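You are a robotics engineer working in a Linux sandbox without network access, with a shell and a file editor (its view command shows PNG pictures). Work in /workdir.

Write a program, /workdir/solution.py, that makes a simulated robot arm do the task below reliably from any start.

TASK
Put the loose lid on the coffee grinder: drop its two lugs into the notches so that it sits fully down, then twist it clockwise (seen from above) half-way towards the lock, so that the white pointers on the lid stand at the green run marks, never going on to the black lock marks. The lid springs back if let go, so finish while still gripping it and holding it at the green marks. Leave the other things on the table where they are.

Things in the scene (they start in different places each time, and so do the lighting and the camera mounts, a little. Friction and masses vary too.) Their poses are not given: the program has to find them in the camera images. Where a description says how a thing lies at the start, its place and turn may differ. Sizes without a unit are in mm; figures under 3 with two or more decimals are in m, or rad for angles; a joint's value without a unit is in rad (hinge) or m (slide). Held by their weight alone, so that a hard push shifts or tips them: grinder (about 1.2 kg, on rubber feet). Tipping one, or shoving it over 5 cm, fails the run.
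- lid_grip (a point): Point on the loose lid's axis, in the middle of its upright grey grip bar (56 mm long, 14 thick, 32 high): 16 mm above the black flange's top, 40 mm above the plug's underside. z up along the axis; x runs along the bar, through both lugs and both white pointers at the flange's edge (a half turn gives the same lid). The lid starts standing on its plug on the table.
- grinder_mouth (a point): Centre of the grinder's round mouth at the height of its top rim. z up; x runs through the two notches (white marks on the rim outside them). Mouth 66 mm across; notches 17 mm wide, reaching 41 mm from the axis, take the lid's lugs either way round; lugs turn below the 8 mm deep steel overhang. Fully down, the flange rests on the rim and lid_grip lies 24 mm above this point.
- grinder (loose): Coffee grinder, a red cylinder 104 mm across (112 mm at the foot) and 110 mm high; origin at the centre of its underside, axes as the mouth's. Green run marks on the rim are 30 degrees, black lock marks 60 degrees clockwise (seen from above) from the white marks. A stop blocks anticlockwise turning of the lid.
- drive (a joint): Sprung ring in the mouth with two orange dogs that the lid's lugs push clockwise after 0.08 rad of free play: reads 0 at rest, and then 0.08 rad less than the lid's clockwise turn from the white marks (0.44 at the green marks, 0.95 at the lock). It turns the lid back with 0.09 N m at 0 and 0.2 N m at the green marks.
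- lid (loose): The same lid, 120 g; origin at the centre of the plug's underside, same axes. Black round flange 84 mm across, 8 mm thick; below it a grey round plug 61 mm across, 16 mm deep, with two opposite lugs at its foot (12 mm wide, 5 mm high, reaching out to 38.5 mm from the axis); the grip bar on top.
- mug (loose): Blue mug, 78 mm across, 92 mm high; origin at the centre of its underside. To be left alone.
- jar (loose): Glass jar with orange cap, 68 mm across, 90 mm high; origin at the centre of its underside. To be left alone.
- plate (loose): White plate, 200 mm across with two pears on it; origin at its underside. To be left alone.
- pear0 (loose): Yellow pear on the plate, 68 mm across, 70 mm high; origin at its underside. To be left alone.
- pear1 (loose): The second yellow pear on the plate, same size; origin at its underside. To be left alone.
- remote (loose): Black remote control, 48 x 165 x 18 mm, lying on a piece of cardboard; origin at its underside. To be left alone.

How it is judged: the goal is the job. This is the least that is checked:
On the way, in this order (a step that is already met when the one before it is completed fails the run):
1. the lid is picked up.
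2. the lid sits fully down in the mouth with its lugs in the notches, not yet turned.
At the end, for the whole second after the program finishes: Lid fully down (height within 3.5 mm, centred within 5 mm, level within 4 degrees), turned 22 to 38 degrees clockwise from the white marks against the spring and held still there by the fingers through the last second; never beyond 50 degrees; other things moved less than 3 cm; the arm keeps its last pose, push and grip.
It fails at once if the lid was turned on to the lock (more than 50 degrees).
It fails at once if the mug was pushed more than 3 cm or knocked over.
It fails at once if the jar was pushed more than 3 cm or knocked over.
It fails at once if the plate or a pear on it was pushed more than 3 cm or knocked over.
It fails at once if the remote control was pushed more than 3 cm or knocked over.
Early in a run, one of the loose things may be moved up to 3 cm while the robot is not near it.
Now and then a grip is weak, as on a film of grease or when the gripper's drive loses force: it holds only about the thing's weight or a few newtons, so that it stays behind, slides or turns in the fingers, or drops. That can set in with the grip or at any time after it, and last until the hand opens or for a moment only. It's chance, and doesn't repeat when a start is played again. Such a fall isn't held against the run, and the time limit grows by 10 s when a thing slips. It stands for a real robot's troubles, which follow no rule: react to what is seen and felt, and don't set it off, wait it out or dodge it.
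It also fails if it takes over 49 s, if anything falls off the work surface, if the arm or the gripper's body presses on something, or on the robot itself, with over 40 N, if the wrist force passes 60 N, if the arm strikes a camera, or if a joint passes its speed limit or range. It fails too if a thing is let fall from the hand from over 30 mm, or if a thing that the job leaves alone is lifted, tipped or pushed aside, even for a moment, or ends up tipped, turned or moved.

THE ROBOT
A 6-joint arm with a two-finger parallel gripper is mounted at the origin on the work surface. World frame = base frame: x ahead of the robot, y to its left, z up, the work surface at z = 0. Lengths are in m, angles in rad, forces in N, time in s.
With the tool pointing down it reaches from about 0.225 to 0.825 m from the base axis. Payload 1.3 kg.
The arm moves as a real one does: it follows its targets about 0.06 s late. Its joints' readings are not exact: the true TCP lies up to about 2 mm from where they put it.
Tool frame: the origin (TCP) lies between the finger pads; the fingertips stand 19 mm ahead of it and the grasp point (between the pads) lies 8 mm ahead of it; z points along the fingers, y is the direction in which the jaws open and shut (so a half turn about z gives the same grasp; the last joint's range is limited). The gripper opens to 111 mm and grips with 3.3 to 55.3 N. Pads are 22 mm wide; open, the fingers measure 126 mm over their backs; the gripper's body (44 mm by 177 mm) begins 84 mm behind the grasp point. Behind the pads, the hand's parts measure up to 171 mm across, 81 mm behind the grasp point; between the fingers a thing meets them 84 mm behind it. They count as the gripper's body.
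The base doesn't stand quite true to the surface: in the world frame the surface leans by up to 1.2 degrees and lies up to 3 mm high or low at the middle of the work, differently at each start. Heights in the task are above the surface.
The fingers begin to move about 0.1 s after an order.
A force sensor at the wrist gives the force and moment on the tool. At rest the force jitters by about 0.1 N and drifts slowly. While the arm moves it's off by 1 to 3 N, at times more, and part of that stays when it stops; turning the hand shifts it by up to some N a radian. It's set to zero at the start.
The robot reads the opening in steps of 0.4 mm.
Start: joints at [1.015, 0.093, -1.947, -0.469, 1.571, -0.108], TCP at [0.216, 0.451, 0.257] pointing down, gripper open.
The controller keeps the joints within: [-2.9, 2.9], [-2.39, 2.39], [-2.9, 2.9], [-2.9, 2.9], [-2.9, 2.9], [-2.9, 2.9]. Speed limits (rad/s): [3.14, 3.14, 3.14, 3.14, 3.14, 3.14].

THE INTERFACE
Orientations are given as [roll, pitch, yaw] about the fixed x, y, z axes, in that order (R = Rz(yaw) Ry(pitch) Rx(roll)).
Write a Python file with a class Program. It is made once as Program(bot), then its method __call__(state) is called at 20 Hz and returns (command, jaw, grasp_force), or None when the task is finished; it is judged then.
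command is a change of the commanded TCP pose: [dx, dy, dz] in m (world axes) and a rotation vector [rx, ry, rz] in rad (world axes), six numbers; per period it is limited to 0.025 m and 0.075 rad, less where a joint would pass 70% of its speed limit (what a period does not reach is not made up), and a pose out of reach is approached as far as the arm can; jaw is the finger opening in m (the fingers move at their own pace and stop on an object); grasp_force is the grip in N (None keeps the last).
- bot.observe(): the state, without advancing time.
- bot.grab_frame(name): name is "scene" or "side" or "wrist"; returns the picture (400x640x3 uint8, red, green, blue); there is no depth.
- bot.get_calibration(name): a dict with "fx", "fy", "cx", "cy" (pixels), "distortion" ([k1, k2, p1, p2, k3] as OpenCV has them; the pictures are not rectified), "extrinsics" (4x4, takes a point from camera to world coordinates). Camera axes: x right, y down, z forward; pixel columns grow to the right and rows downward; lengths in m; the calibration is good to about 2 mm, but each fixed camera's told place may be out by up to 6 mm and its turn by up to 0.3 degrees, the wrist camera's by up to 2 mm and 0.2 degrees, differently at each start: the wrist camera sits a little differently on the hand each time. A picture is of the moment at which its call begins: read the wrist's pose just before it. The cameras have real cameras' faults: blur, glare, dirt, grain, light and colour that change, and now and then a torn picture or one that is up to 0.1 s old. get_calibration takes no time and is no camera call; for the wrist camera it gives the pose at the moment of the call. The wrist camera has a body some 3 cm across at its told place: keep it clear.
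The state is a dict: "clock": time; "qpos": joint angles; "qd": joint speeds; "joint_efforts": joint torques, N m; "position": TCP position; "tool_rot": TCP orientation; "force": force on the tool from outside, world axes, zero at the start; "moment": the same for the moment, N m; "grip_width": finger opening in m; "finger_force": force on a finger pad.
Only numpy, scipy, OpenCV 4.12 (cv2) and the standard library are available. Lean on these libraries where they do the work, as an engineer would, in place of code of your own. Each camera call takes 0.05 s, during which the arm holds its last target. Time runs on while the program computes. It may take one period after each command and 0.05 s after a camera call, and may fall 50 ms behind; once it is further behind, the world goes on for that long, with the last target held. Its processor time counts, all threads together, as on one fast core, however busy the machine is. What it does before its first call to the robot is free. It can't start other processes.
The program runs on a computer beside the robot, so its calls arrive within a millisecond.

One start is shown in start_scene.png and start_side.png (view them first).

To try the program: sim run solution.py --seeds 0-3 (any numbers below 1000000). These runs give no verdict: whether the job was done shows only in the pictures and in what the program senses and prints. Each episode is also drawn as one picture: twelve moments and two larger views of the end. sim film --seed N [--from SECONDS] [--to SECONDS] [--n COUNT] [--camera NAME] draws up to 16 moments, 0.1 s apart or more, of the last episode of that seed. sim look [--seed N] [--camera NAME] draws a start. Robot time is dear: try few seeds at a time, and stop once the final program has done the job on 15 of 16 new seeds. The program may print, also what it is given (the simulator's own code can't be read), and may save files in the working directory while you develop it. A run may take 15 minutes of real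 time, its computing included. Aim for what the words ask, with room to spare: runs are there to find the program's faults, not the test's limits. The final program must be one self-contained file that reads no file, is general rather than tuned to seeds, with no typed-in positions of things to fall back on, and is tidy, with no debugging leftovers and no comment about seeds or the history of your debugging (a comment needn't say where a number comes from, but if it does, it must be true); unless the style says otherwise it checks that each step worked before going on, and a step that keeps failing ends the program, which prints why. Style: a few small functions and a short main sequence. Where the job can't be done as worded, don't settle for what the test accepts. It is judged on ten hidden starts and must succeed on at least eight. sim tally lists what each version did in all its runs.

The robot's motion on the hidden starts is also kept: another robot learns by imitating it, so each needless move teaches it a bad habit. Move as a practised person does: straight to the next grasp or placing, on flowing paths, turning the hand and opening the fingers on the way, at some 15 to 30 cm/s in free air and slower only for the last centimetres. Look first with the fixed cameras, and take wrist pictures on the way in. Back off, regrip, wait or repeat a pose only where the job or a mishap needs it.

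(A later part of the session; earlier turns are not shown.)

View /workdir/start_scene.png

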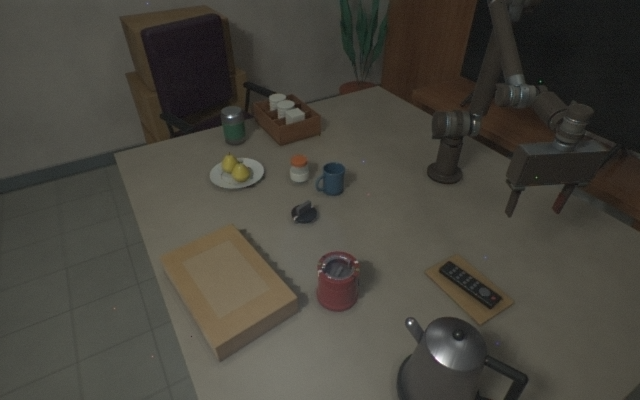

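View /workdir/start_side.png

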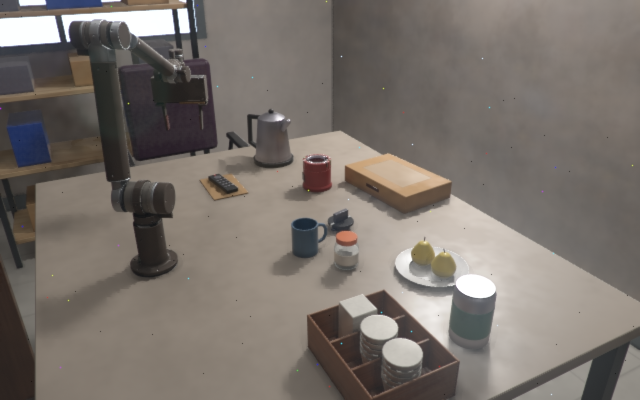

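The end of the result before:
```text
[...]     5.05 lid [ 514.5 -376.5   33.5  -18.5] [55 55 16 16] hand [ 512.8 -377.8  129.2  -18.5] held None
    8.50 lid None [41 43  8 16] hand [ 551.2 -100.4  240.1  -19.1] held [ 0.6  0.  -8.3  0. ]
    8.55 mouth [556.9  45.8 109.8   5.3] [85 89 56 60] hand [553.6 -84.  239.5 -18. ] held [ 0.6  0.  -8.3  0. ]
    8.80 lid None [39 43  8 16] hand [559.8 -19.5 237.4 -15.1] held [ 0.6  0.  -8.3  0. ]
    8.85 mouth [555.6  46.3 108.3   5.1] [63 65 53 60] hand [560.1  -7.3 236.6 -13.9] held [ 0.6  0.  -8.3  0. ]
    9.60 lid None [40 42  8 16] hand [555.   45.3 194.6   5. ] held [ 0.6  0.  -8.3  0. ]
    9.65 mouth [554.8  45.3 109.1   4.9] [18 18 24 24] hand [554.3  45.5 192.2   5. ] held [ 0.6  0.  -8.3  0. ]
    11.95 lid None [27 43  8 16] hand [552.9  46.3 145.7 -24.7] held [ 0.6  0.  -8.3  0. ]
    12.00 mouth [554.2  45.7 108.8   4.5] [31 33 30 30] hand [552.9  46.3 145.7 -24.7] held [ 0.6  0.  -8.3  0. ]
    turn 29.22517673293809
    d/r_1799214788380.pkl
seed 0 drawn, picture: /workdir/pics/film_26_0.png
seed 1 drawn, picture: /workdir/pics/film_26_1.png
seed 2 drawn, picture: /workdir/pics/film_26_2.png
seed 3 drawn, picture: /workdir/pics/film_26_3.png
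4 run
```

```bash
cd /workdir; cat > show.py <<'E'
import pickle,sys,time
src=open('solution.py').read(); exec(src)
np.set_printoptions(precision=1,suppress=True,linewidth=200)
o=[]
for a in sys.argv[1:]:
    f,ts=a.split(':');import glob;f=glob.glob('d/r_*%s.pkl'%f)[0];L=pickle.load(open(f,'rb'))
    for t,n,cal,im,hid,g,aa,k,r,h in L['fits']:
        if ts and not any(abs(t-float(x))<.01 for x in ts.split(',')): continue
        v=View(cal,im,hid);r=locate(v,LID if n=='lid' else MOUTH,g,*aa,**k)
        x=cv2.convertScaleAbs(im[...,::-1],alpha=120/im[:340].mean());x=cv2.resize(x,None,fx=2,fy=2)
        cv2.drawContours(x,cv2.findContours(cv2.resize(v.free,None,fx=2,fy=2),cv2.RETR_LIST,2)[0],-1,(255,128,0),1)
        for u,gd in zip(*getattr(v,'dbg',([],[]))): cv2.circle(x,(int(u[0]*2+1),int(u[1]*2+1)),1,(0,255,0) if gd else (255,0,255),-1)
        x=x[230:730,380:1010].copy();cv2.putText(x,'%s %.2f %s'%(n,t,r is not None),(5,20),0,.7,(0,255,255),2);o.append(x)
while len(o)%3:o.append(o[0]*0)
cv2.imwrite('m.png',np.vstack([np.hstack(o[i:i+3]) for i in range(0,len(o),3)]))
E
python3 show.py 8704:9.5,9.55,12.1 6421:7.05,9.5,9.55 5212:5.55,6.25 8380:8.5
cat > tr.py <<'E'
import pickle,sys,glob,numpy as np
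np.set_printoptions(precision=1,suppress=True,linewidth=200)
L=pickle.load(open(glob.glob('d/r_*%s.pkl'%sys.argv[1])[0],'rb'));S=np.array([1e3,1e3,1e3,57.3]);pp=None
for st,pl,tg,c in L['states']:
    h=np.r_[st['position'],st['tool_rot'][2]]
    v=0 if pp is None else np.linalg.norm(h[:3]-pp[0][:3])/(st['clock']-pp[1]);pp=h,st['clock']
    if float(sys.argv[2])<=st['clock']<=float(sys.argv[3]): print('%.2f'%st['clock'],h*S,'err',(h-pl)*S,'v %.2f'%v,'F',st['force'],'Mz %.2f'%st['moment'][2],'w %.1f f %.1f'%(st['grip_width']*1e3,st['finger_force']))
E
python3 tr.py 6421 0 12
```

View /workdir/m.png

View /workdir/pics/film_26_1.png

```text
0.00 [213.5 448.  247.4  64.3] err [-2.5 -3.  -9.6 -0. ] v 0.00 F [0. 0. 0.] Mz 0.01 w 111.2 f 0.0
0.15 [213.5 448.1 247.6  64.3] err [-2.8 -2.3 -9.3  0.1] v 0.00 F [-0.8  1.2  0.7] Mz -0.00 w 111.2 f 0.0
0.20 [213.8 447.8 247.3  64.3] err [-3.4 -1.1 -9.6  0.2] v 0.01 F [-0.4  0.7  0.3] Mz 0.00 w 111.2 f 0.0
0.25 [215.2 446.2 246.   64.1] err [ -3.6  -0.1 -10.9   0.3] v 0.05 F [-0.1  0.1 -2.9] Mz -0.00 w 107.7 f 0.0
0.30 [218.3 445.7 248.7  63.8] err [-2.6  3.  -8.   0.4] v 0.08 F [-0.   1.2 -0.5] Mz -0.00 w 101.1 f 0.0
0.35 [221.3 443.5 252.   63.5] err [-2.3  5.4 -4.5  0.5] v 0.10 F [-0.4  0.7  0.7] Mz -0.00 w 93.8 f 0.0
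0.40 [224.  439.1 253.3  63. ] err [-2.7  6.3 -3.   0.6] v 0.11 F [-0.2  0.3  0.7] Mz 0.01 w 86.1 f 0.0
0.45 [227.1 433.4 253.6  62.5] err [-3.3  6.8 -2.4  0.7] v 0.13 F [-1.   0.5 -0.6] Mz 0.02 w 78.4 f 0.0
0.50 [230.7 427.1 254.1  61.8] err [-3.8  7.5 -1.5  0.7] v 0.15 F [-0.5  1.7  0.1] Mz 0.00 w 70.3 f 0.0
0.55 [234.8 420.1 254.5  61.1] err [-4.2  8.2 -0.7  0.8] v 0.16 F [0.2 1.9 0.3] Mz 0.01 w 62.5 f 0.0
0.60 [239.3 412.4 254.5  60.3] err [-4.7  8.8 -0.2  0.9] v 0.18 F [-0.3  0.9 -0.6] Mz 0.00 w 54.8 f 0.0
0.65 [244.1 403.9 254.2  59.5] err [-5.1  9.4  0.   1. ] v 0.20 F [-0.3  0.5 -2. ] Mz 0.00 w 51.7 f 0.0
0.70 [249.4 394.8 253.7  58.5] err [-5.6 10.   0.2  1. ] v 0.21 F [ 0.   0.1 -2.2] Mz -0.00 w 50.6 f 0.0
0.75 [255.  385.2 253.2  57.5] err [-5.9 10.5  0.4  1.1] v 0.22 F [ 0.1  1.  -2.9] Mz 0.01 w 50.2 f 0.0
0.80 [260.9 375.  252.6  56.5] err [-6.3 11.   0.6  1.1] v 0.24 F [-0.8 -0.5 -0.4] Mz 0.00 w 50.2 f 0.0
0.85 [267.2 364.3 251.9  55.4] err [-6.6 11.5  0.7  1.2] v 0.25 F [-1.3 -0.4 -1.3] Mz -0.01 w 50.2 f 0.0
0.90 [273.7 353.1 251.   54.2] err [-6.9 12.   0.9  1.2] v 0.26 F [-0.5  0.8 -0.6] Mz -0.00 w 50.2 f 0.0
0.95 [280.5 341.6 250.2  53. ] err [-7.1 12.4  1.1  1.3] v 0.27 F [-0.2  0.4 -0.7] Mz 0.03 w 50.2 f 0.0
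1.00 [287.5 329.7 249.2  51.8] err [-7.3 12.7  1.2  1.3] v 0.28 F [-0.4 -0.4  0.8] Mz 0.01 w 50.2 f 0.0
1.05 [294.7 317.4 248.1  50.5] err [-7.5 13.   1.4  1.3] v 0.28 F [-2.  -0.2  1. ] Mz -0.00 w 50.2 f 0.0
1.10 [302.  304.9 246.9  49.2] err [-7.7 13.3  1.6  1.4] v 0.29 F [-2.2  0.2 -0.8] Mz -0.01 w 50.2 f 0.0
1.15 [309.5 292.1 245.5  47.9] err [-7.8 13.5  1.7  1.4] v 0.30 F [-2.3 -0.9 -2.6] Mz 0.00 w 50.2 f 0.0
1.20 [317.1 279.2 244.1  46.6] err [-7.9 13.6  1.9  1.4] v 0.30 F [-0.5  0.1 -1.3] Mz 0.01 w 50.2 f 0.0
1.25 [324.8 266.1 242.6  45.2] err [-8.  13.7  2.1  1.4] v 0.31 F [-0.5  0.3 -0.5] Mz 0.01 w 50.2 f 0.0
1.30 [332.6 252.9 240.9  43.9] err [-8.1 13.8  2.2  1.4] v 0.31 F [-1.3  0.1  1.6] Mz 0.01 w 50.2 f 0.0
1.35 [340.4 239.7 239.1  42.5] err [-8.1 13.8  2.4  1.4] v 0.31 F [-0.8  0.   0.2] Mz 0.00 w 50.2 f 0.0
1.40 [348.1 226.4 237.2  41.1] err [-8.1 13.7  2.6  1.4] v 0.31 F [ 0.8  0.8 -1.5] Mz -0.01 w 50.2 f 0.0
1.45 [355.6 213.  235.8  39.7] err [-8.3 13.5  3.4  1.4] v 0.31 F [ 1.3  1.1 -1.7] Mz 0.01 w 50.2 f 0.0
1.50 [363.4 200.  235.2  38.4] err [-8.1 13.4  5.1  1.4] v 0.30 F [-1.  -0.2 -0.7] Mz 0.00 w 50.2 f 0.0
1.55 [371.3 187.1 233.8  37. ] err [-7.8 13.4  6.3  1.4] v 0.30 F [-0.8  1.  -0. ] Mz 0.01 w 50.2 f 0.0
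1.60 [378.9 174.2 231.4  35.7] err [-14.8  25.3   9.3   2.6] v 0.30 F [-3.1  4.3 -2.2] Mz 0.01 w 50.2 f 0.0
1.70 [393.8 143.2 226.3  32.3] err [-6.7  6.3  7.1  0.6] v 0.35 F [-2.7 -5.2 -1.4] Mz -0.03 w 50.2 f 0.0
1.75 [398.8 143.  224.4  32.3] err [-8.  17.6  8.1  2.4] v 0.11 F [-1.8  8.1 -0. ] Mz 0.01 w 50.2 f 0.0
1.80 [406.8 120.6 220.   29.5] err [-5.7  6.2  6.6  1.7] v 0.49 F [-1.7 -3.   0.8] Mz -0.02 w 50.2 f 0.0
1.85 [414.  105.9 217.4  26.9] err [-3.7  2.1  7.1  1.4] v 0.33 F [ 2.1 -5.7  2.9] Mz 0.01 w 50.2 f 0.0
1.90 [418.2 102.1 214.5  25.4] err [-8.4 17.9 10.6  5.1] v 0.13 F [-1.4  2.5  1.5] Mz 0.02 w 50.2 f 0.0
2.00 [426.2  76.5 208.2  20.7] err [-4.1  1.2  7.5  3.2] v 0.28 F [-1.7 -8.1 -1.6] Mz -0.00 w 50.2 f 0.0
2.05 [431.3  75.3 206.   17.9] err [-2.4  8.4  8.7  3.2] v 0.11 F [0.5 2.3 1.1] Mz -0.01 w 50.2 f 0.0
2.10 [433.   66.5 201.1  15.2] err [-3.6  7.3  7.3  3.4] v 0.20 F [-2.6  0.2 -1.7] Mz 0.01 w 50.2 f 0.0
2.15 [436.5  57.6 197.4  12.2] err [-2.6  5.5  7.2  3.2] v 0.21 F [-0.1  2.2 -1.6] Mz -0.01 w 50.2 f 0.0
2.20 [439.5  48.3 194.5   9.2] err [-1.8  2.6  7.9  3. ] v 0.20 F [-0.1  1.2 -1.9] Mz 0.00 w 50.2 f 0.0
2.25 [442.1  41.8 190.8   6.1] err [-1.1  1.9  8.   2.6] v 0.16 F [ 0.8  0.7 -1.4] Mz -0.00 w 50.2 f 0.0
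2.30 [443.7  33.5 186.8   3.4] err [-1.  -1.4  8.1  2.4] v 0.19 F [ 0.3 -0.  -0.3] Mz 0.00 w 50.2 f 0.0
2.35 [445.4  29.6 182.9   0.9] err [-0.6 -0.9  8.4  2.1] v 0.12 F [-1.1  0.5  0.2] Mz 0.00 w 50.2 f 0.0
2.40 [446.7  25.6 178.7  -1.4] err [-0.3 -1.2  8.7  1.8] v 0.12 F [-1.  -0.6  0.8] Mz -0.02 w 50.2 f 0.0
2.45 [447.7  21.5 174.2  -3.4] err [-0.  -2.4  9.   1.5] v 0.12 F [-1.5 -1.2 -0.2] Mz -0.01 w 50.2 f 0.0
2.50 [448.5  17.5 169.6  -5.2] err [ 0.1 -4.1  9.3  1.1] v 0.12 F [-0.8  0.8 -0.4] Mz -0.01 w 50.2 f 0.0
2.55 [449.1  14.9 164.6  -6.6] err [ 0.4 -5.3  9.7  0.7] v 0.11 F [-1.5  0.4 -1.2] Mz -0.01 w 50.2 f 0.0
2.60 [449.4  13.5 159.3  -7.5] err [ 0.6 -5.9 10.   0.2] v 0.11 F [-2.   0.6 -0. ] Mz 0.00 w 50.2 f 0.0
2.65 [449.6  13.8 153.8  -8.1] err [ 0.7 -5.4 10.3 -0.3] v 0.11 F [-1.1  0.5  0.4] Mz -0.01 w 50.2 f 0.0
2.70 [449.4  15.3 147.9  -8.4] err [ 0.6 -4.   9.6 -0.6] v 0.12 F [-1.4 -0.8  0.1] Mz -0.01 w 50.2 f 0.0
2.75 [449.1  16.5 142.4  -8.5] err [ 0.3 -2.7  8.3 -0.7] v 0.11 F [-1.7 -0.1  0.1] Mz -0.02 w 50.2 f 0.0
2.80 [449.1  17.6 138.   -8.5] err [ 0.3 -1.7  9.6 -0.7] v 0.09 F [-2.   0.1  0.3] Mz -0.01 w 50.2 f 0.0
2.90 [448.5  17.7 131.7  -8.5] err [-0.4 -1.6  6.4 -0.7] v 0.06 F [-3.1  0.3 -0.6] Mz -0.02 w 50.2 f 0.0
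2.95 [450.5  17.1 129.7  -8.5] err [ 1.4 -2.4  9.1 -0.6] v 0.06 F [-1.9 -0.3  1. ] Mz -0.02 w 50.2 f 0.0
3.00 [450.2  17.5 124.4  -8.4] err [ 0.8 -2.4  9.8 -0.5] v 0.11 F [-2.5 -0.4 -0.5] Mz -0.01 w 50.2 f 0.0
3.05 [449.8  18.4 118.   -8.5] err [ 0.2 -1.8 10.3 -0.4] v 0.13 F [-1.9 -0.9 -1.2] Mz -0.01 w 50.2 f 0.0
3.10 [450.1  19.4 111.3  -8.5] err [ 0.1 -1.2 10.9 -0.4] v 0.14 F [-1.6 -0.1 -0.8] Mz -0.00 w 50.2 f 0.0
3.15 [450.2  20.3 103.9  -8.6] err [-0.1 -0.7 10.8 -0.4] v 0.15 F [-1.2  0.4  0.1] Mz -0.01 w 50.2 f 0.0
3.20 [450.2  21.1  96.4  -8.6] err [-0.3 -0.1 10.2 -0.4] v 0.15 F [-0.4  0.1 -2. ] Mz -0.00 w 50.2 f 0.0
3.25 [450.2  21.7  89.3  -8.7] err [-0.4  0.4  9.2 -0.4] v 0.14 F [-1.   1.1 -2. ] Mz 0.01 w 50.2 f 0.0
3.30 [450.2  22.2  83.1  -8.7] err [-0.4  0.8  7.9 -0.4] v 0.12 F [-1.6  0.9 -1.5] Mz -0.02 w 50.2 f 0.0
3.35 [450.3  22.1  77.9  -8.7] err [-0.3  0.7  7.4 -0.4] v 0.10 F [-2.7 -0.5 -1.3] Mz -0.01 w 50.2 f 0.0
3.40 [450.6  22.   73.3  -8.7] err [-0.   0.7  7.2 -0.4] v 0.09 F [-1.3 -0.4 -0.5] Mz -0.01 w 50.2 f 0.0
3.45 [450.6  22.   68.9  -8.7] err [ 0.1  0.7  6.9 -0.4] v 0.09 F [-1.6  0.3 -0. ] Mz 0.01 w 50.2 f 0.0
3.50 [450.6  22.   64.8  -8.7] err [ 0.1  0.7  6.4 -0.4] v 0.08 F [-1.9  0.3 -1.2] Mz -0.02 w 50.2 f 0.0
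3.55 [450.7  22.1  61.   -8.7] err [ 0.1  0.7  5.8 -0.4] v 0.07 F [-1.6  0.7 -1.5] Mz -0.00 w 50.2 f 0.0
3.60 [450.5  22.   57.6  -8.7] err [-0.   0.7  5.  -0.4] v 0.07 F [-1.4  0.1 -1.8] Mz -0.01 w 50.2 f 0.0
3.65 [450.3  22.1  54.6  -8.6] err [-0.3  0.7  4.  -0.4] v 0.06 F [-1.4  0.1 -1.9] Mz -0.00 w 50.2 f 0.0
3.70 [450.1  22.4  52.3  -8.6] err [-0.5  1.   3.  -0.3] v 0.05 F [-1.7 -0.1 -1.6] Mz -0.01 w 50.2 f 0.0
3.75 [450.   22.7  50.6  -8.5] err [-0.6  1.3  2.  -0.3] v 0.03 F [-0.7  0.5 -1.2] Mz 0.00 w 50.2 f 0.0
3.80 [450.   22.9  49.7  -8.5] err [-0.6  1.6  1.1 -0.2] v 0.02 F [-1.3  0.4 -1.1] Mz -0.00 w 50.2 f 0.0
3.85 [450.1  23.1  49.5  -8.4] err [-0.5  1.8  0.9 -0.2] v 0.01 F [-1.5  0.7 -1.2] Mz 0.00 w 50.2 f 0.0
3.90 [450.1  23.1  49.4  -8.4] err [-0.5  1.8  0.8 -0.1] v 0.00 F [-1.8  0.5 -0.9] Mz 0.00 w 50.2 f 0.0
3.95 [450.   23.1  49.3  -8.3] err [-0.6  1.8  0.7 -0.1] v 0.00 F [-1.8  0.3 -1.1] Mz -0.00 w 46.7 f 0.0
4.00 [450.   23.1  49.3  -8.3] err [-0.6  1.8  0.6 -0. ] v 0.00 F [-1.6  0.6 -0.8] Mz -0.00 w 40.1 f 0.0
4.05 [450.   23.1  49.2  -8.2] err [-0.6  1.8  0.5  0. ] v 0.00 F [-1.7  0.6 -0.8] Mz -0.00 w 32.8 f 0.0
4.10 [449.9  23.1  49.1  -8.2] err [-0.6  1.8  0.5  0.1] v 0.00 F [-1.7  0.6 -1. ] Mz -0.01 w 25.1 f 0.0
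4.15 [449.9  22.7  49.   -8.1] err [-0.7  1.3  0.4  0.1] v 0.01 F [-1.1  0.2 -0.4] Mz -0.02 w 17.0 f 0.0
4.20 [449.9  22.   49.   -8.1] err [-0.7  0.6  0.4  0.1] v 0.01 F [-2.2  0.1 -0.2] Mz -0.01 w 13.9 f 40.0
4.25 [449.9  22.   49.   -8.1] err [-0.6  0.6 -0.5  0.2] v 0.00 F [-1.6 -0.1 -0.4] Mz 0.01 w 13.9 f 40.0
4.30 [449.9  22.   49.   -8.1] err [-0.7  0.7 -2.9  0.2] v 0.00 F [-1.   0.1  1.2] Mz -0.00 w 13.9 f 40.0
4.35 [448.9  22.2  49.3  -8.2] err [-1.7  0.8 -6.6  0. ] v 0.02 F [-0.3  0.  -0.5] Mz -0.02 w 13.9 f 40.0
4.40 [446.4  22.3  50.5  -8.2] err [ -4.2   0.9 -10.5   0. ] v 0.06 F [-2.5  0.6 -2.3] Mz -0.01 w 13.9 f 40.0
4.45 [446.1  22.1  54.9  -8.2] err [ -4.5   0.8 -12.6   0. ] v 0.09 F [-2.3  0.1 -2. ] Mz -0.01 w 13.9 f 40.0
4.50 [447.4  21.8  61.4  -8.2] err [ -3.1   0.5 -13.4   0. ] v 0.13 F [-1.3  0.7 -1.3] Mz -0.01 w 13.9 f 40.0
4.55 [448.6  21.6  68.7  -8.2] err [ -2.    0.3 -14.3   0. ] v 0.15 F [ 0.3  0.2 -1.1] Mz -0.01 w 13.9 f 40.0
4.60 [449.3  21.5  76.7  -8.2] err [ -1.3   0.1 -15.2   0. ] v 0.16 F [-0.5 -0.4 -1. ] Mz -0.00 w 13.9 f 40.0
4.65 [449.8  21.4  85.5  -8.2] err [ -0.8   0.1 -15.8   0. ] v 0.18 F [-0.2 -0.8 -1.5] Mz -0.01 w 13.9 f 40.0
4.70 [450.2  21.4  94.8  -8.2] err [ -0.4   0.  -16.3   0. ] v 0.19 F [-0.4 -1.2 -3. ] Mz -0.00 w 13.9 f 40.0
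4.75 [450.4  21.4 104.5  -8.2] err [ -0.1   0.  -16.6   0. ] v 0.19 F [-0.9  0.3 -1.1] Mz -0.01 w 13.9 f 40.0
4.80 [450.6  21.3 114.5  -8.2] err [  0.1  -0.  -16.8   0. ] v 0.20 F [-1.6 -0.  -1.1] Mz 0.01 w 13.9 f 40.0
4.85 [450.8  21.3 124.6  -8.2] err [  0.2  -0.  -16.8   0. ] v 0.20 F [-0.8  0.4 -1.2] Mz -0.00 w 13.9 f 40.0
4.90 [450.9  21.3 134.6  -8.2] err [  0.3  -0.  -16.6   0. ] v 0.20 F [-1.8  0.4 -1.7] Mz -0.03 w 13.9 f 40.0
4.95 [450.9  21.3 144.4  -8.2] err [  0.4  -0.  -16.2   0. ] v 0.20 F [-2.6 -0.9 -2. ] Mz -0.01 w 13.9 f 40.0
5.00 [451.   21.3 153.8  -8.2] err [ -0.1  -0.8 -15.6   0. ] v 0.19 F [-2.7 -0.6 -0.5] Mz -0.01 w 13.9 f 40.0
5.05 [451.6  21.3 162.7  -8.3] err [ -1.1  -3.3 -14.8  -0. ] v 0.18 F [-3.1 -0.3 -1.6] Mz -0.00 w 13.9 f 40.0
5.10 [452.5  21.2 170.8  -8.4] err [ -2.7  -7.2 -14.1  -0.1] v 0.16 F [-2.  -1.1 -1.4] Mz -0.00 w 13.9 f 40.0
5.15 [454.5  25.  178.2  -8.5] err [ -4.1  -8.7 -13.5  -0.2] v 0.17 F [-1.6 -0.8 -0.9] Mz -0.01 w 13.9 f 40.0
5.20 [457.3  30.2 184.9  -8.5] err [ -5.5 -10.1 -12.9  -0.2] v 0.18 F [-2.5  0.  -1.1] Mz 0.00 w 13.9 f 40.0
5.25 [461.2  36.  191.   -8.5] err [ -6.6 -11.9 -12.3  -0.3] v 0.19 F [-2.1  0.5 -3.3] Mz -0.00 w 13.9 f 40.0
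5.30 [465.6  43.4 196.7  -8.5] err [ -7.8 -13.1 -11.5  -0.3] v 0.21 F [-2.  -1.1 -1.8] Mz 0.01 w 13.9 f 40.0
5.35 [470.9  51.9 203.6  -8.5] err [ -8.8 -14.3  -8.9  -0.3] v 0.24 F [-3.1 -2.3 -0.9] Mz -0.02 w 13.9 f 40.0
5.40 [477.8  61.6 209.6  -8.5] err [ -8.6 -15.   -6.7  -0.3] v 0.27 F [-2.1 -0.9 -2.1] Mz -0.02 w 13.9 f 40.0
5.45 [484.3  71.6 213.7  -8.5] err [ -9.4 -16.1  -5.8  -0.3] v 0.25 F [-1.2 -0.3 -1.9] Mz -0.01 w 13.9 f 40.0
5.50 [491.2  82.6 216.9  -8.5] err [-10.1 -16.8  -5.4  -0.3] v 0.27 F [-2.1 -1.1 -1.4] Mz -0.01 w 13.9 f 40.0
5.55 [498.7  94.2 219.6  -8.5] err [-10.5 -17.4  -4.9  -0.3] v 0.28 F [-0.3 -0.6 -0.6] Mz -0.02 w 13.9 f 40.0
5.60 [506.6 106.3 221.9  -8.5] err [-10.7 -18.   -4.3  -0.3] v 0.29 F [-1.6  1.3 -2.4] Mz -0.01 w 13.9 f 40.0
5.65 [514.8 118.8 223.7  -8.4] err [-10.9 -18.3  -3.8  -0.3] v 0.30 F [-0.2  0.2 -2.8] Mz -0.01 w 13.9 f 40.0
5.70 [523.2 131.6 225.   -8.4] err [-11.  -18.6  -3.4  -0.2] v 0.31 F [-2.6 -0.4 -2.7] Mz -0.01 w 13.9 f 40.0
5.75 [532.1 144.7 225.8  -8.5] err [-19.1 -31.6  -3.2  -0.3] v 0.32 F [-3.7  1.1 -2.5] Mz -0.02 w 13.9 f 40.0
5.85 [543.3 175.9 226.3  -7.9] err [-16.2 -13.4  -2.4   0.3] v 0.33 F [-10.2  -1.5  -2.3] Mz -0.00 w 13.9 f 40.0
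5.90 [555.5 187.9 226.2  -7.9] err [-11.8 -13.4  -2.   -0.1] v 0.34 F [ 1.7  2.3 -1.5] Mz -0.01 w 13.9 f 40.0
5.95 [562.9 200.  225.1  -7.6] err [-11.3 -12.   -2.5  -1. ] v 0.28 F [-4.2 -0.1 -2.9] Mz -0.02 w 13.9 f 40.0
6.00 [570.5 211.6 224.6  -6.7] err [-9.6 -9.8 -2.2 -1.8] v 0.28 F [-1.6 -0.6 -0.7] Mz -0.02 w 13.9 f 40.0
6.05 [576.4 221.6 223.7  -4.9] err [-13.3 -15.2  -1.   -5. ] v 0.23 F [-2.  -2.  -0.1] Mz -0.01 w 13.9 f 40.0
6.15 [582.3 239.3 221.   -0.2] err [-11.1  -3.6  -2.4  -3.4] v 0.19 F [-6.6  1.  -2.8] Mz -0.02 w 13.9 f 40.0
6.20 [589.4 243.9 220.6   2.5] err [-7.1 -4.1 -1.5 -3.8] v 0.17 F [ 0.9  2.2 -0.3] Mz -0.03 w 13.9 f 40.0
6.25 [592.6 247.9 219.    5.8] err [-6.4 -4.3 -1.8 -3.7] v 0.11 F [-1.8  0.8 -0.7] Mz 0.00 w 13.9 f 40.0
6.30 [595.4 252.2 217.4   9.1] err [-5.5 -3.5 -2.1 -3.5] v 0.11 F [-0.1  0.1 -2.5] Mz 0.01 w 13.9 f 40.0
6.35 [597.  256.3 215.9  12.3] err [-5.4 -2.1 -2.1 -3.3] v 0.09 F [-1.8 -0.  -2.4] Mz 0.01 w 13.9 f 40.0
6.40 [598.1 260.2 214.6  15.4] err [-5.3 -0.2 -2.  -3. ] v 0.09 F [-0.7  1.6 -0.9] Mz -0.01 w 13.9 f 40.0
6.45 [598.4 263.8 213.   18.3] err [-5.7  1.8 -1.9 -2.7] v 0.08 F [-0.5  1.1 -2.3] Mz -0.02 w 13.9 f 40.0
6.50 [599.  264.6 211.2  21.1] err [-5.6  1.5 -2.1 -2.3] v 0.04 F [-0.7 -0.7 -2.2] Mz -0.01 w 13.9 f 40.0
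6.55 [599.8 265.  209.1  23.5] err [-4.9  1.2 -2.3 -2. ] v 0.04 F [-1.2  1.4 -1. ] Mz 0.01 w 13.9 f 40.0
6.60 [601.1 264.4 207.2  25.7] err [-3.7  0.3 -2.2 -1.6] v 0.05 F [-1.  -0.1 -2.3] Mz 0.01 w 13.9 f 40.0
6.65 [602.2 264.1 205.3  27.5] err [-2.5 -0.2 -1.8 -1.2] v 0.04 F [-0.7 -0.8 -1.5] Mz 0.00 w 13.9 f 40.0
6.70 [603.1 264.2 203.5  29. ] err [-1.5 -0.1 -1.2 -0.7] v 0.04 F [-2.2 -1.7 -1.2] Mz 0.02 w 13.9 f 40.0
6.75 [604.2 264.7 202.   30. ] err [-0.4  0.4  0.  -0.2] v 0.04 F [-0.5 -0.3 -1.5] Mz -0.00 w 13.9 f 40.0
6.80 [605.6 265.3 200.8  30.6] err [1.  1.  1.8 0.3] v 0.04 F [-1.2  0.3 -2.7] Mz 0.01 w 13.9 f 40.0
6.85 [607.1 266.  199.9  30.8] err [2.5 1.7 3.6 0.5] v 0.04 F [-0.4  0.6 -2. ] Mz 0.00 w 13.9 f 40.0
6.90 [607.6 266.4 198.2  30.8] err [3.  2.1 4.5 0.5] v 0.04 F [-0.5  0.  -1.6] Mz 0.02 w 13.9 f 40.0
6.95 [607.1 266.5 195.5  30.8] err [2.6 2.2 6.3 0.5] v 0.06 F [-1.7  0.3 -1. ] Mz -0.01 w 13.9 f 40.0
7.05 [606.2 263.9 189.7  30.6] err [ 1.7 -0.4  2.3  0.3] v 0.06 F [-0.6 -0.3 -2.8] Mz 0.00 w 13.9 f 40.0
7.10 [607.1 263.  188.7  30.6] err [ 2.6 -1.2  3.4  0.3] v 0.03 F [-0.9  0.1 -1. ] Mz -0.00 w 13.9 f 40.0
7.15 [607.2 262.2 186.9  30.5] err [ 2.7 -1.9  3.9  0.3] v 0.04 F [-1.   0.8 -1.1] Mz 0.00 w 13.9 f 40.0
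7.20 [606.8 261.5 184.1  30.5] err [ 2.3 -2.4  3.7  0.2] v 0.06 F [-1.4  0.1 -2.1] Mz -0.03 w 13.9 f 40.0
7.25 [606.3 261.2 181.2  30.4] err [ 1.8 -2.6  3.6  0.2] v 0.06 F [-0.9 -0.5 -2. ] Mz -0.00 w 13.9 f 40.0
7.30 [605.9 261.3 178.4  30.2] err [ 1.4 -2.3  3.6  0.2] v 0.06 F [-1.1 -1.  -2. ] Mz 0.00 w 13.9 f 40.0
7.35 [605.6 261.5 175.5  30.1] err [ 1.2 -2.   3.6  0.1] v 0.06 F [-1.8 -0.5 -1.2] Mz -0.00 w 13.9 f 40.0
7.40 [605.4 261.6 172.6  30. ] err [ 0.9 -1.7  3.4  0.1] v 0.06 F [-1.  -0.8 -1.5] Mz 0.01 w 13.9 f 40.0
7.45 [605.2 261.6 169.7  29.9] err [ 0.7 -1.6  3.1  0. ] v 0.06 F [-0.7  0.1 -1. ] Mz 0.02 w 13.9 f 40.0
7.50 [605.1 261.6 167.1  29.8] err [ 0.6 -1.5  2.7 -0.1] v 0.05 F [-1.  -0.4 -1.1] Mz -0.01 w 13.9 f 40.0
7.55 [605.  261.5 164.9  29.8] err [ 0.6 -1.6  2.2 -0.1] v 0.05 F [-1.3 -0.6 -1.7] Mz 0.00 w 13.9 f 40.0
7.60 [605.1 261.5 163.   29.7] err [ 0.6 -1.6  2.1 -0.2] v 0.04 F [-0.9 -0.  -1.9] Mz -0.01 w 13.9 f 40.0
7.65 [605.2 261.5 161.4  29.7] err [ 0.8 -1.6  2.3 -0.2] v 0.03 F [-0.9 -0.7 -1.5] Mz 0.01 w 13.9 f 40.0
7.70 [605.3 261.5 159.8  29.7] err [ 0.9 -1.6  2.4 -0.2] v 0.03 F [-0.7 -0.6 -1.3] Mz 0.01 w 13.9 f 40.0
7.75 [605.1 261.8 158.1  29.7] err [ 0.7 -1.3  2.4 -0.2] v 0.03 F [-0.9 -1.  -0.8] Mz -0.03 w 13.9 f 40.0
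7.80 [604.8 262.4 156.3  29.7] err [ 0.4 -0.7  2.4 -0.2] v 0.04 F [-1.2 -0.3 -0.7] Mz 0.01 w 13.9 f 40.0
7.85 [604.4 263.1 154.6  29.8] err [-0.   0.1  2.3 -0.1] v 0.04 F [-1.3  0.4 -1.7] Mz 0.00 w 13.9 f 40.0
7.90 [604.1 263.9 152.9  29.8] err [-0.3  0.9  2.3 -0.1] v 0.04 F [-1.  -0.  -1.4] Mz 0.00 w 13.9 f 40.0
7.95 [604.1 263.9 151.3  29.9] err [-0.4  0.9  2.3  0. ] v 0.03 F [-0.2 -0.1 -1.1] Mz -0.02 w 13.9 f 40.0
8.00 [604.1 263.9 149.6  29.9] err [-0.4  0.8  2.2  0. ] v 0.03 F [-0.9 -0.1 -1.1] Mz 0.01 w 13.9 f 40.0
8.05 [604.  263.9 148.   29.9] err [-0.4  0.8  2.2  0. ] v 0.03 F [-1.2  0.3 -1.9] Mz -0.00 w 13.9 f 40.0
8.10 [604.  263.9 146.4  29.9] err [-0.4  0.9  2.1  0. ] v 0.03 F [-1.2  0.1 -1.2] Mz 0.01 w 13.9 f 40.0
8.15 [604.  263.9 144.9  29.9] err [-0.4  0.9  2.1  0. ] v 0.03 F [-0.4 -0.4 -1.4] Mz 0.01 w 13.9 f 40.0
8.20 [604.  263.9 143.4  29.9] err [-0.4  0.9  2.   0. ] v 0.03 F [-0.6  0.6 -1.9] Mz 0.00 w 13.9 f 40.0
8.25 [604.  264.  141.9  29.9] err [-0.4  0.9  1.9  0. ] v 0.03 F [-1.3  0.2 -1.7] Mz 0.01 w 13.9 f 40.0
8.30 [604.  264.  140.5  29.9] err [-0.4  0.9  1.9  0. ] v 0.03 F [-1.4  0.3 -0.6] Mz -0.00 w 13.9 f 40.0
8.35 [604.7 264.4 140.4  29.9] err [0.3 1.4 3.1 0.1] v 0.02 F [-1.  -0.3  0.3] Mz -0.02 w 13.9 f 40.0
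8.40 [605.2 264.8 140.3  30.1] err [0.8 1.7 1.  0.2] v 0.01 F [-1.4 -0.8  3.7] Mz 0.02 w 13.9 f 40.0
8.45 [605.2 264.8 140.3  30.1] err [0.8 1.7 1.  0.7] v 0.00 F [-2.4 -1.   4.2] Mz 0.04 w 13.9 f 40.0
8.50 [605.3 264.7 140.3  29.5] err [0.9 1.6 1.  1.5] v 0.00 F [-2.2 -1.   4.2] Mz 0.04 w 13.9 f 40.0
8.55 [605.3 264.6 140.3  28.2] err [0.9 1.6 1.  2.3] v 0.00 F [-2.3 -0.6  4.3] Mz 0.05 w 13.9 f 40.0
8.60 [605.3 264.3 140.3  26.3] err [1.  1.2 1.  3. ] v 0.01 F [-2.2 -0.   4.4] Mz 0.09 w 13.9 f 40.0
8.65 [605.5 263.5 140.3  23.9] err [1.3 0.4 1.  3.6] v 0.02 F [-2.1 -1.   5.6] Mz 0.20 w 13.9 f 40.0
8.70 [605.6 263.3 140.2  20.8] err [1.3 0.2 0.9 3.9] v 0.00 F [-1.3 -0.6  5.3] Mz 0.18 w 13.9 f 40.0
8.75 [605.6 263.3 140.2  17.6] err [1.4 0.2 0.9 4.1] v 0.00 F [-0.4  0.2  6.3] Mz 0.18 w 13.9 f 40.0
8.80 [605.4 263.5 140.2  14.3] err [1.2 0.4 0.9 4.2] v 0.00 F [-0.  -0.8  6.6] Mz 0.21 w 13.9 f 40.0
8.85 [605.3 263.6 140.2  11.1] err [1.2 0.4 0.9 4. ] v 0.00 F [-0.2 -1.3  7.7] Mz 0.26 w 13.9 f 40.0
8.90 [605.3 263.6 140.2   8. ] err [1.2 0.5 0.9 3.7] v 0.00 F [-1.1 -0.7  6.7] Mz 0.24 w 13.9 f 40.0
8.95 [605.2 263.7 140.2   5.3] err [1.1 0.5 0.9 3.2] v 0.00 F [-0.1  0.4  6.2] Mz 0.25 w 13.9 f 40.0
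9.00 [605.  263.7 140.3   3.1] err [1.  0.5 0.9 2.5] v 0.00 F [0.6 0.3 6. ] Mz 0.26 w 13.9 f 40.0
9.05 [604.8 263.7 140.3   1.6] err [0.8 0.5 1.  1.7] v 0.00 F [1.7 0.6 6. ] Mz 0.26 w 13.9 f 40.0
9.10 [604.7 263.8 140.3   0.8] err [0.7 0.6 1.  1. ] v 0.00 F [1.3 0.3 6.1] Mz 0.24 w 13.9 f 40.0
9.15 [604.5 263.7 140.3   0.5] err [0.5 0.5 1.  0.7] v 0.00 F [1.4 0.6 6.5] Mz 0.20 w 13.9 f 40.0
9.20 [604.5 263.7 140.3   0.5] err [0.5 0.5 1.  0.6] v 0.00 F [1.8 0.8 6.3] Mz 0.19 w 13.9 f 40.0
9.25 [604.4 263.6 140.4   0.4] err [0.4 0.5 1.  0.6] v 0.00 F [2.  0.9 6.1] Mz 0.19 w 13.9 f 40.0
9.30 [604.3 263.6 140.4   0.4] err [0.3 0.4 1.  0.6] v 0.00 F [2. 1. 6.] Mz 0.18 w 13.9 f 40.0
9.35 [604.2 263.6 140.4   0.4] err [0.2 0.4 1.  0.6] v 0.00 F [1.8 0.8 6. ] Mz 0.18 w 13.9 f 40.0
9.40 [604.1 263.6 140.4   0.4] err [0.1 0.4 1.1 0.6] v 0.00 F [1.8 1.  5.8] Mz 0.19 w 13.9 f 40.0
9.45 [604.1 263.6 140.4   0.4] err [0.1 0.4 1.1 0.6] v 0.00 F [1.8 1.  6.1] Mz 0.21 w 13.9 f 40.0
9.55 [604.  263.6 140.4   0.4] err [0.  0.4 1.1 0.6] v 0.00 F [2.1 1.  6. ] Mz 0.22 w 13.9 f 40.0
```

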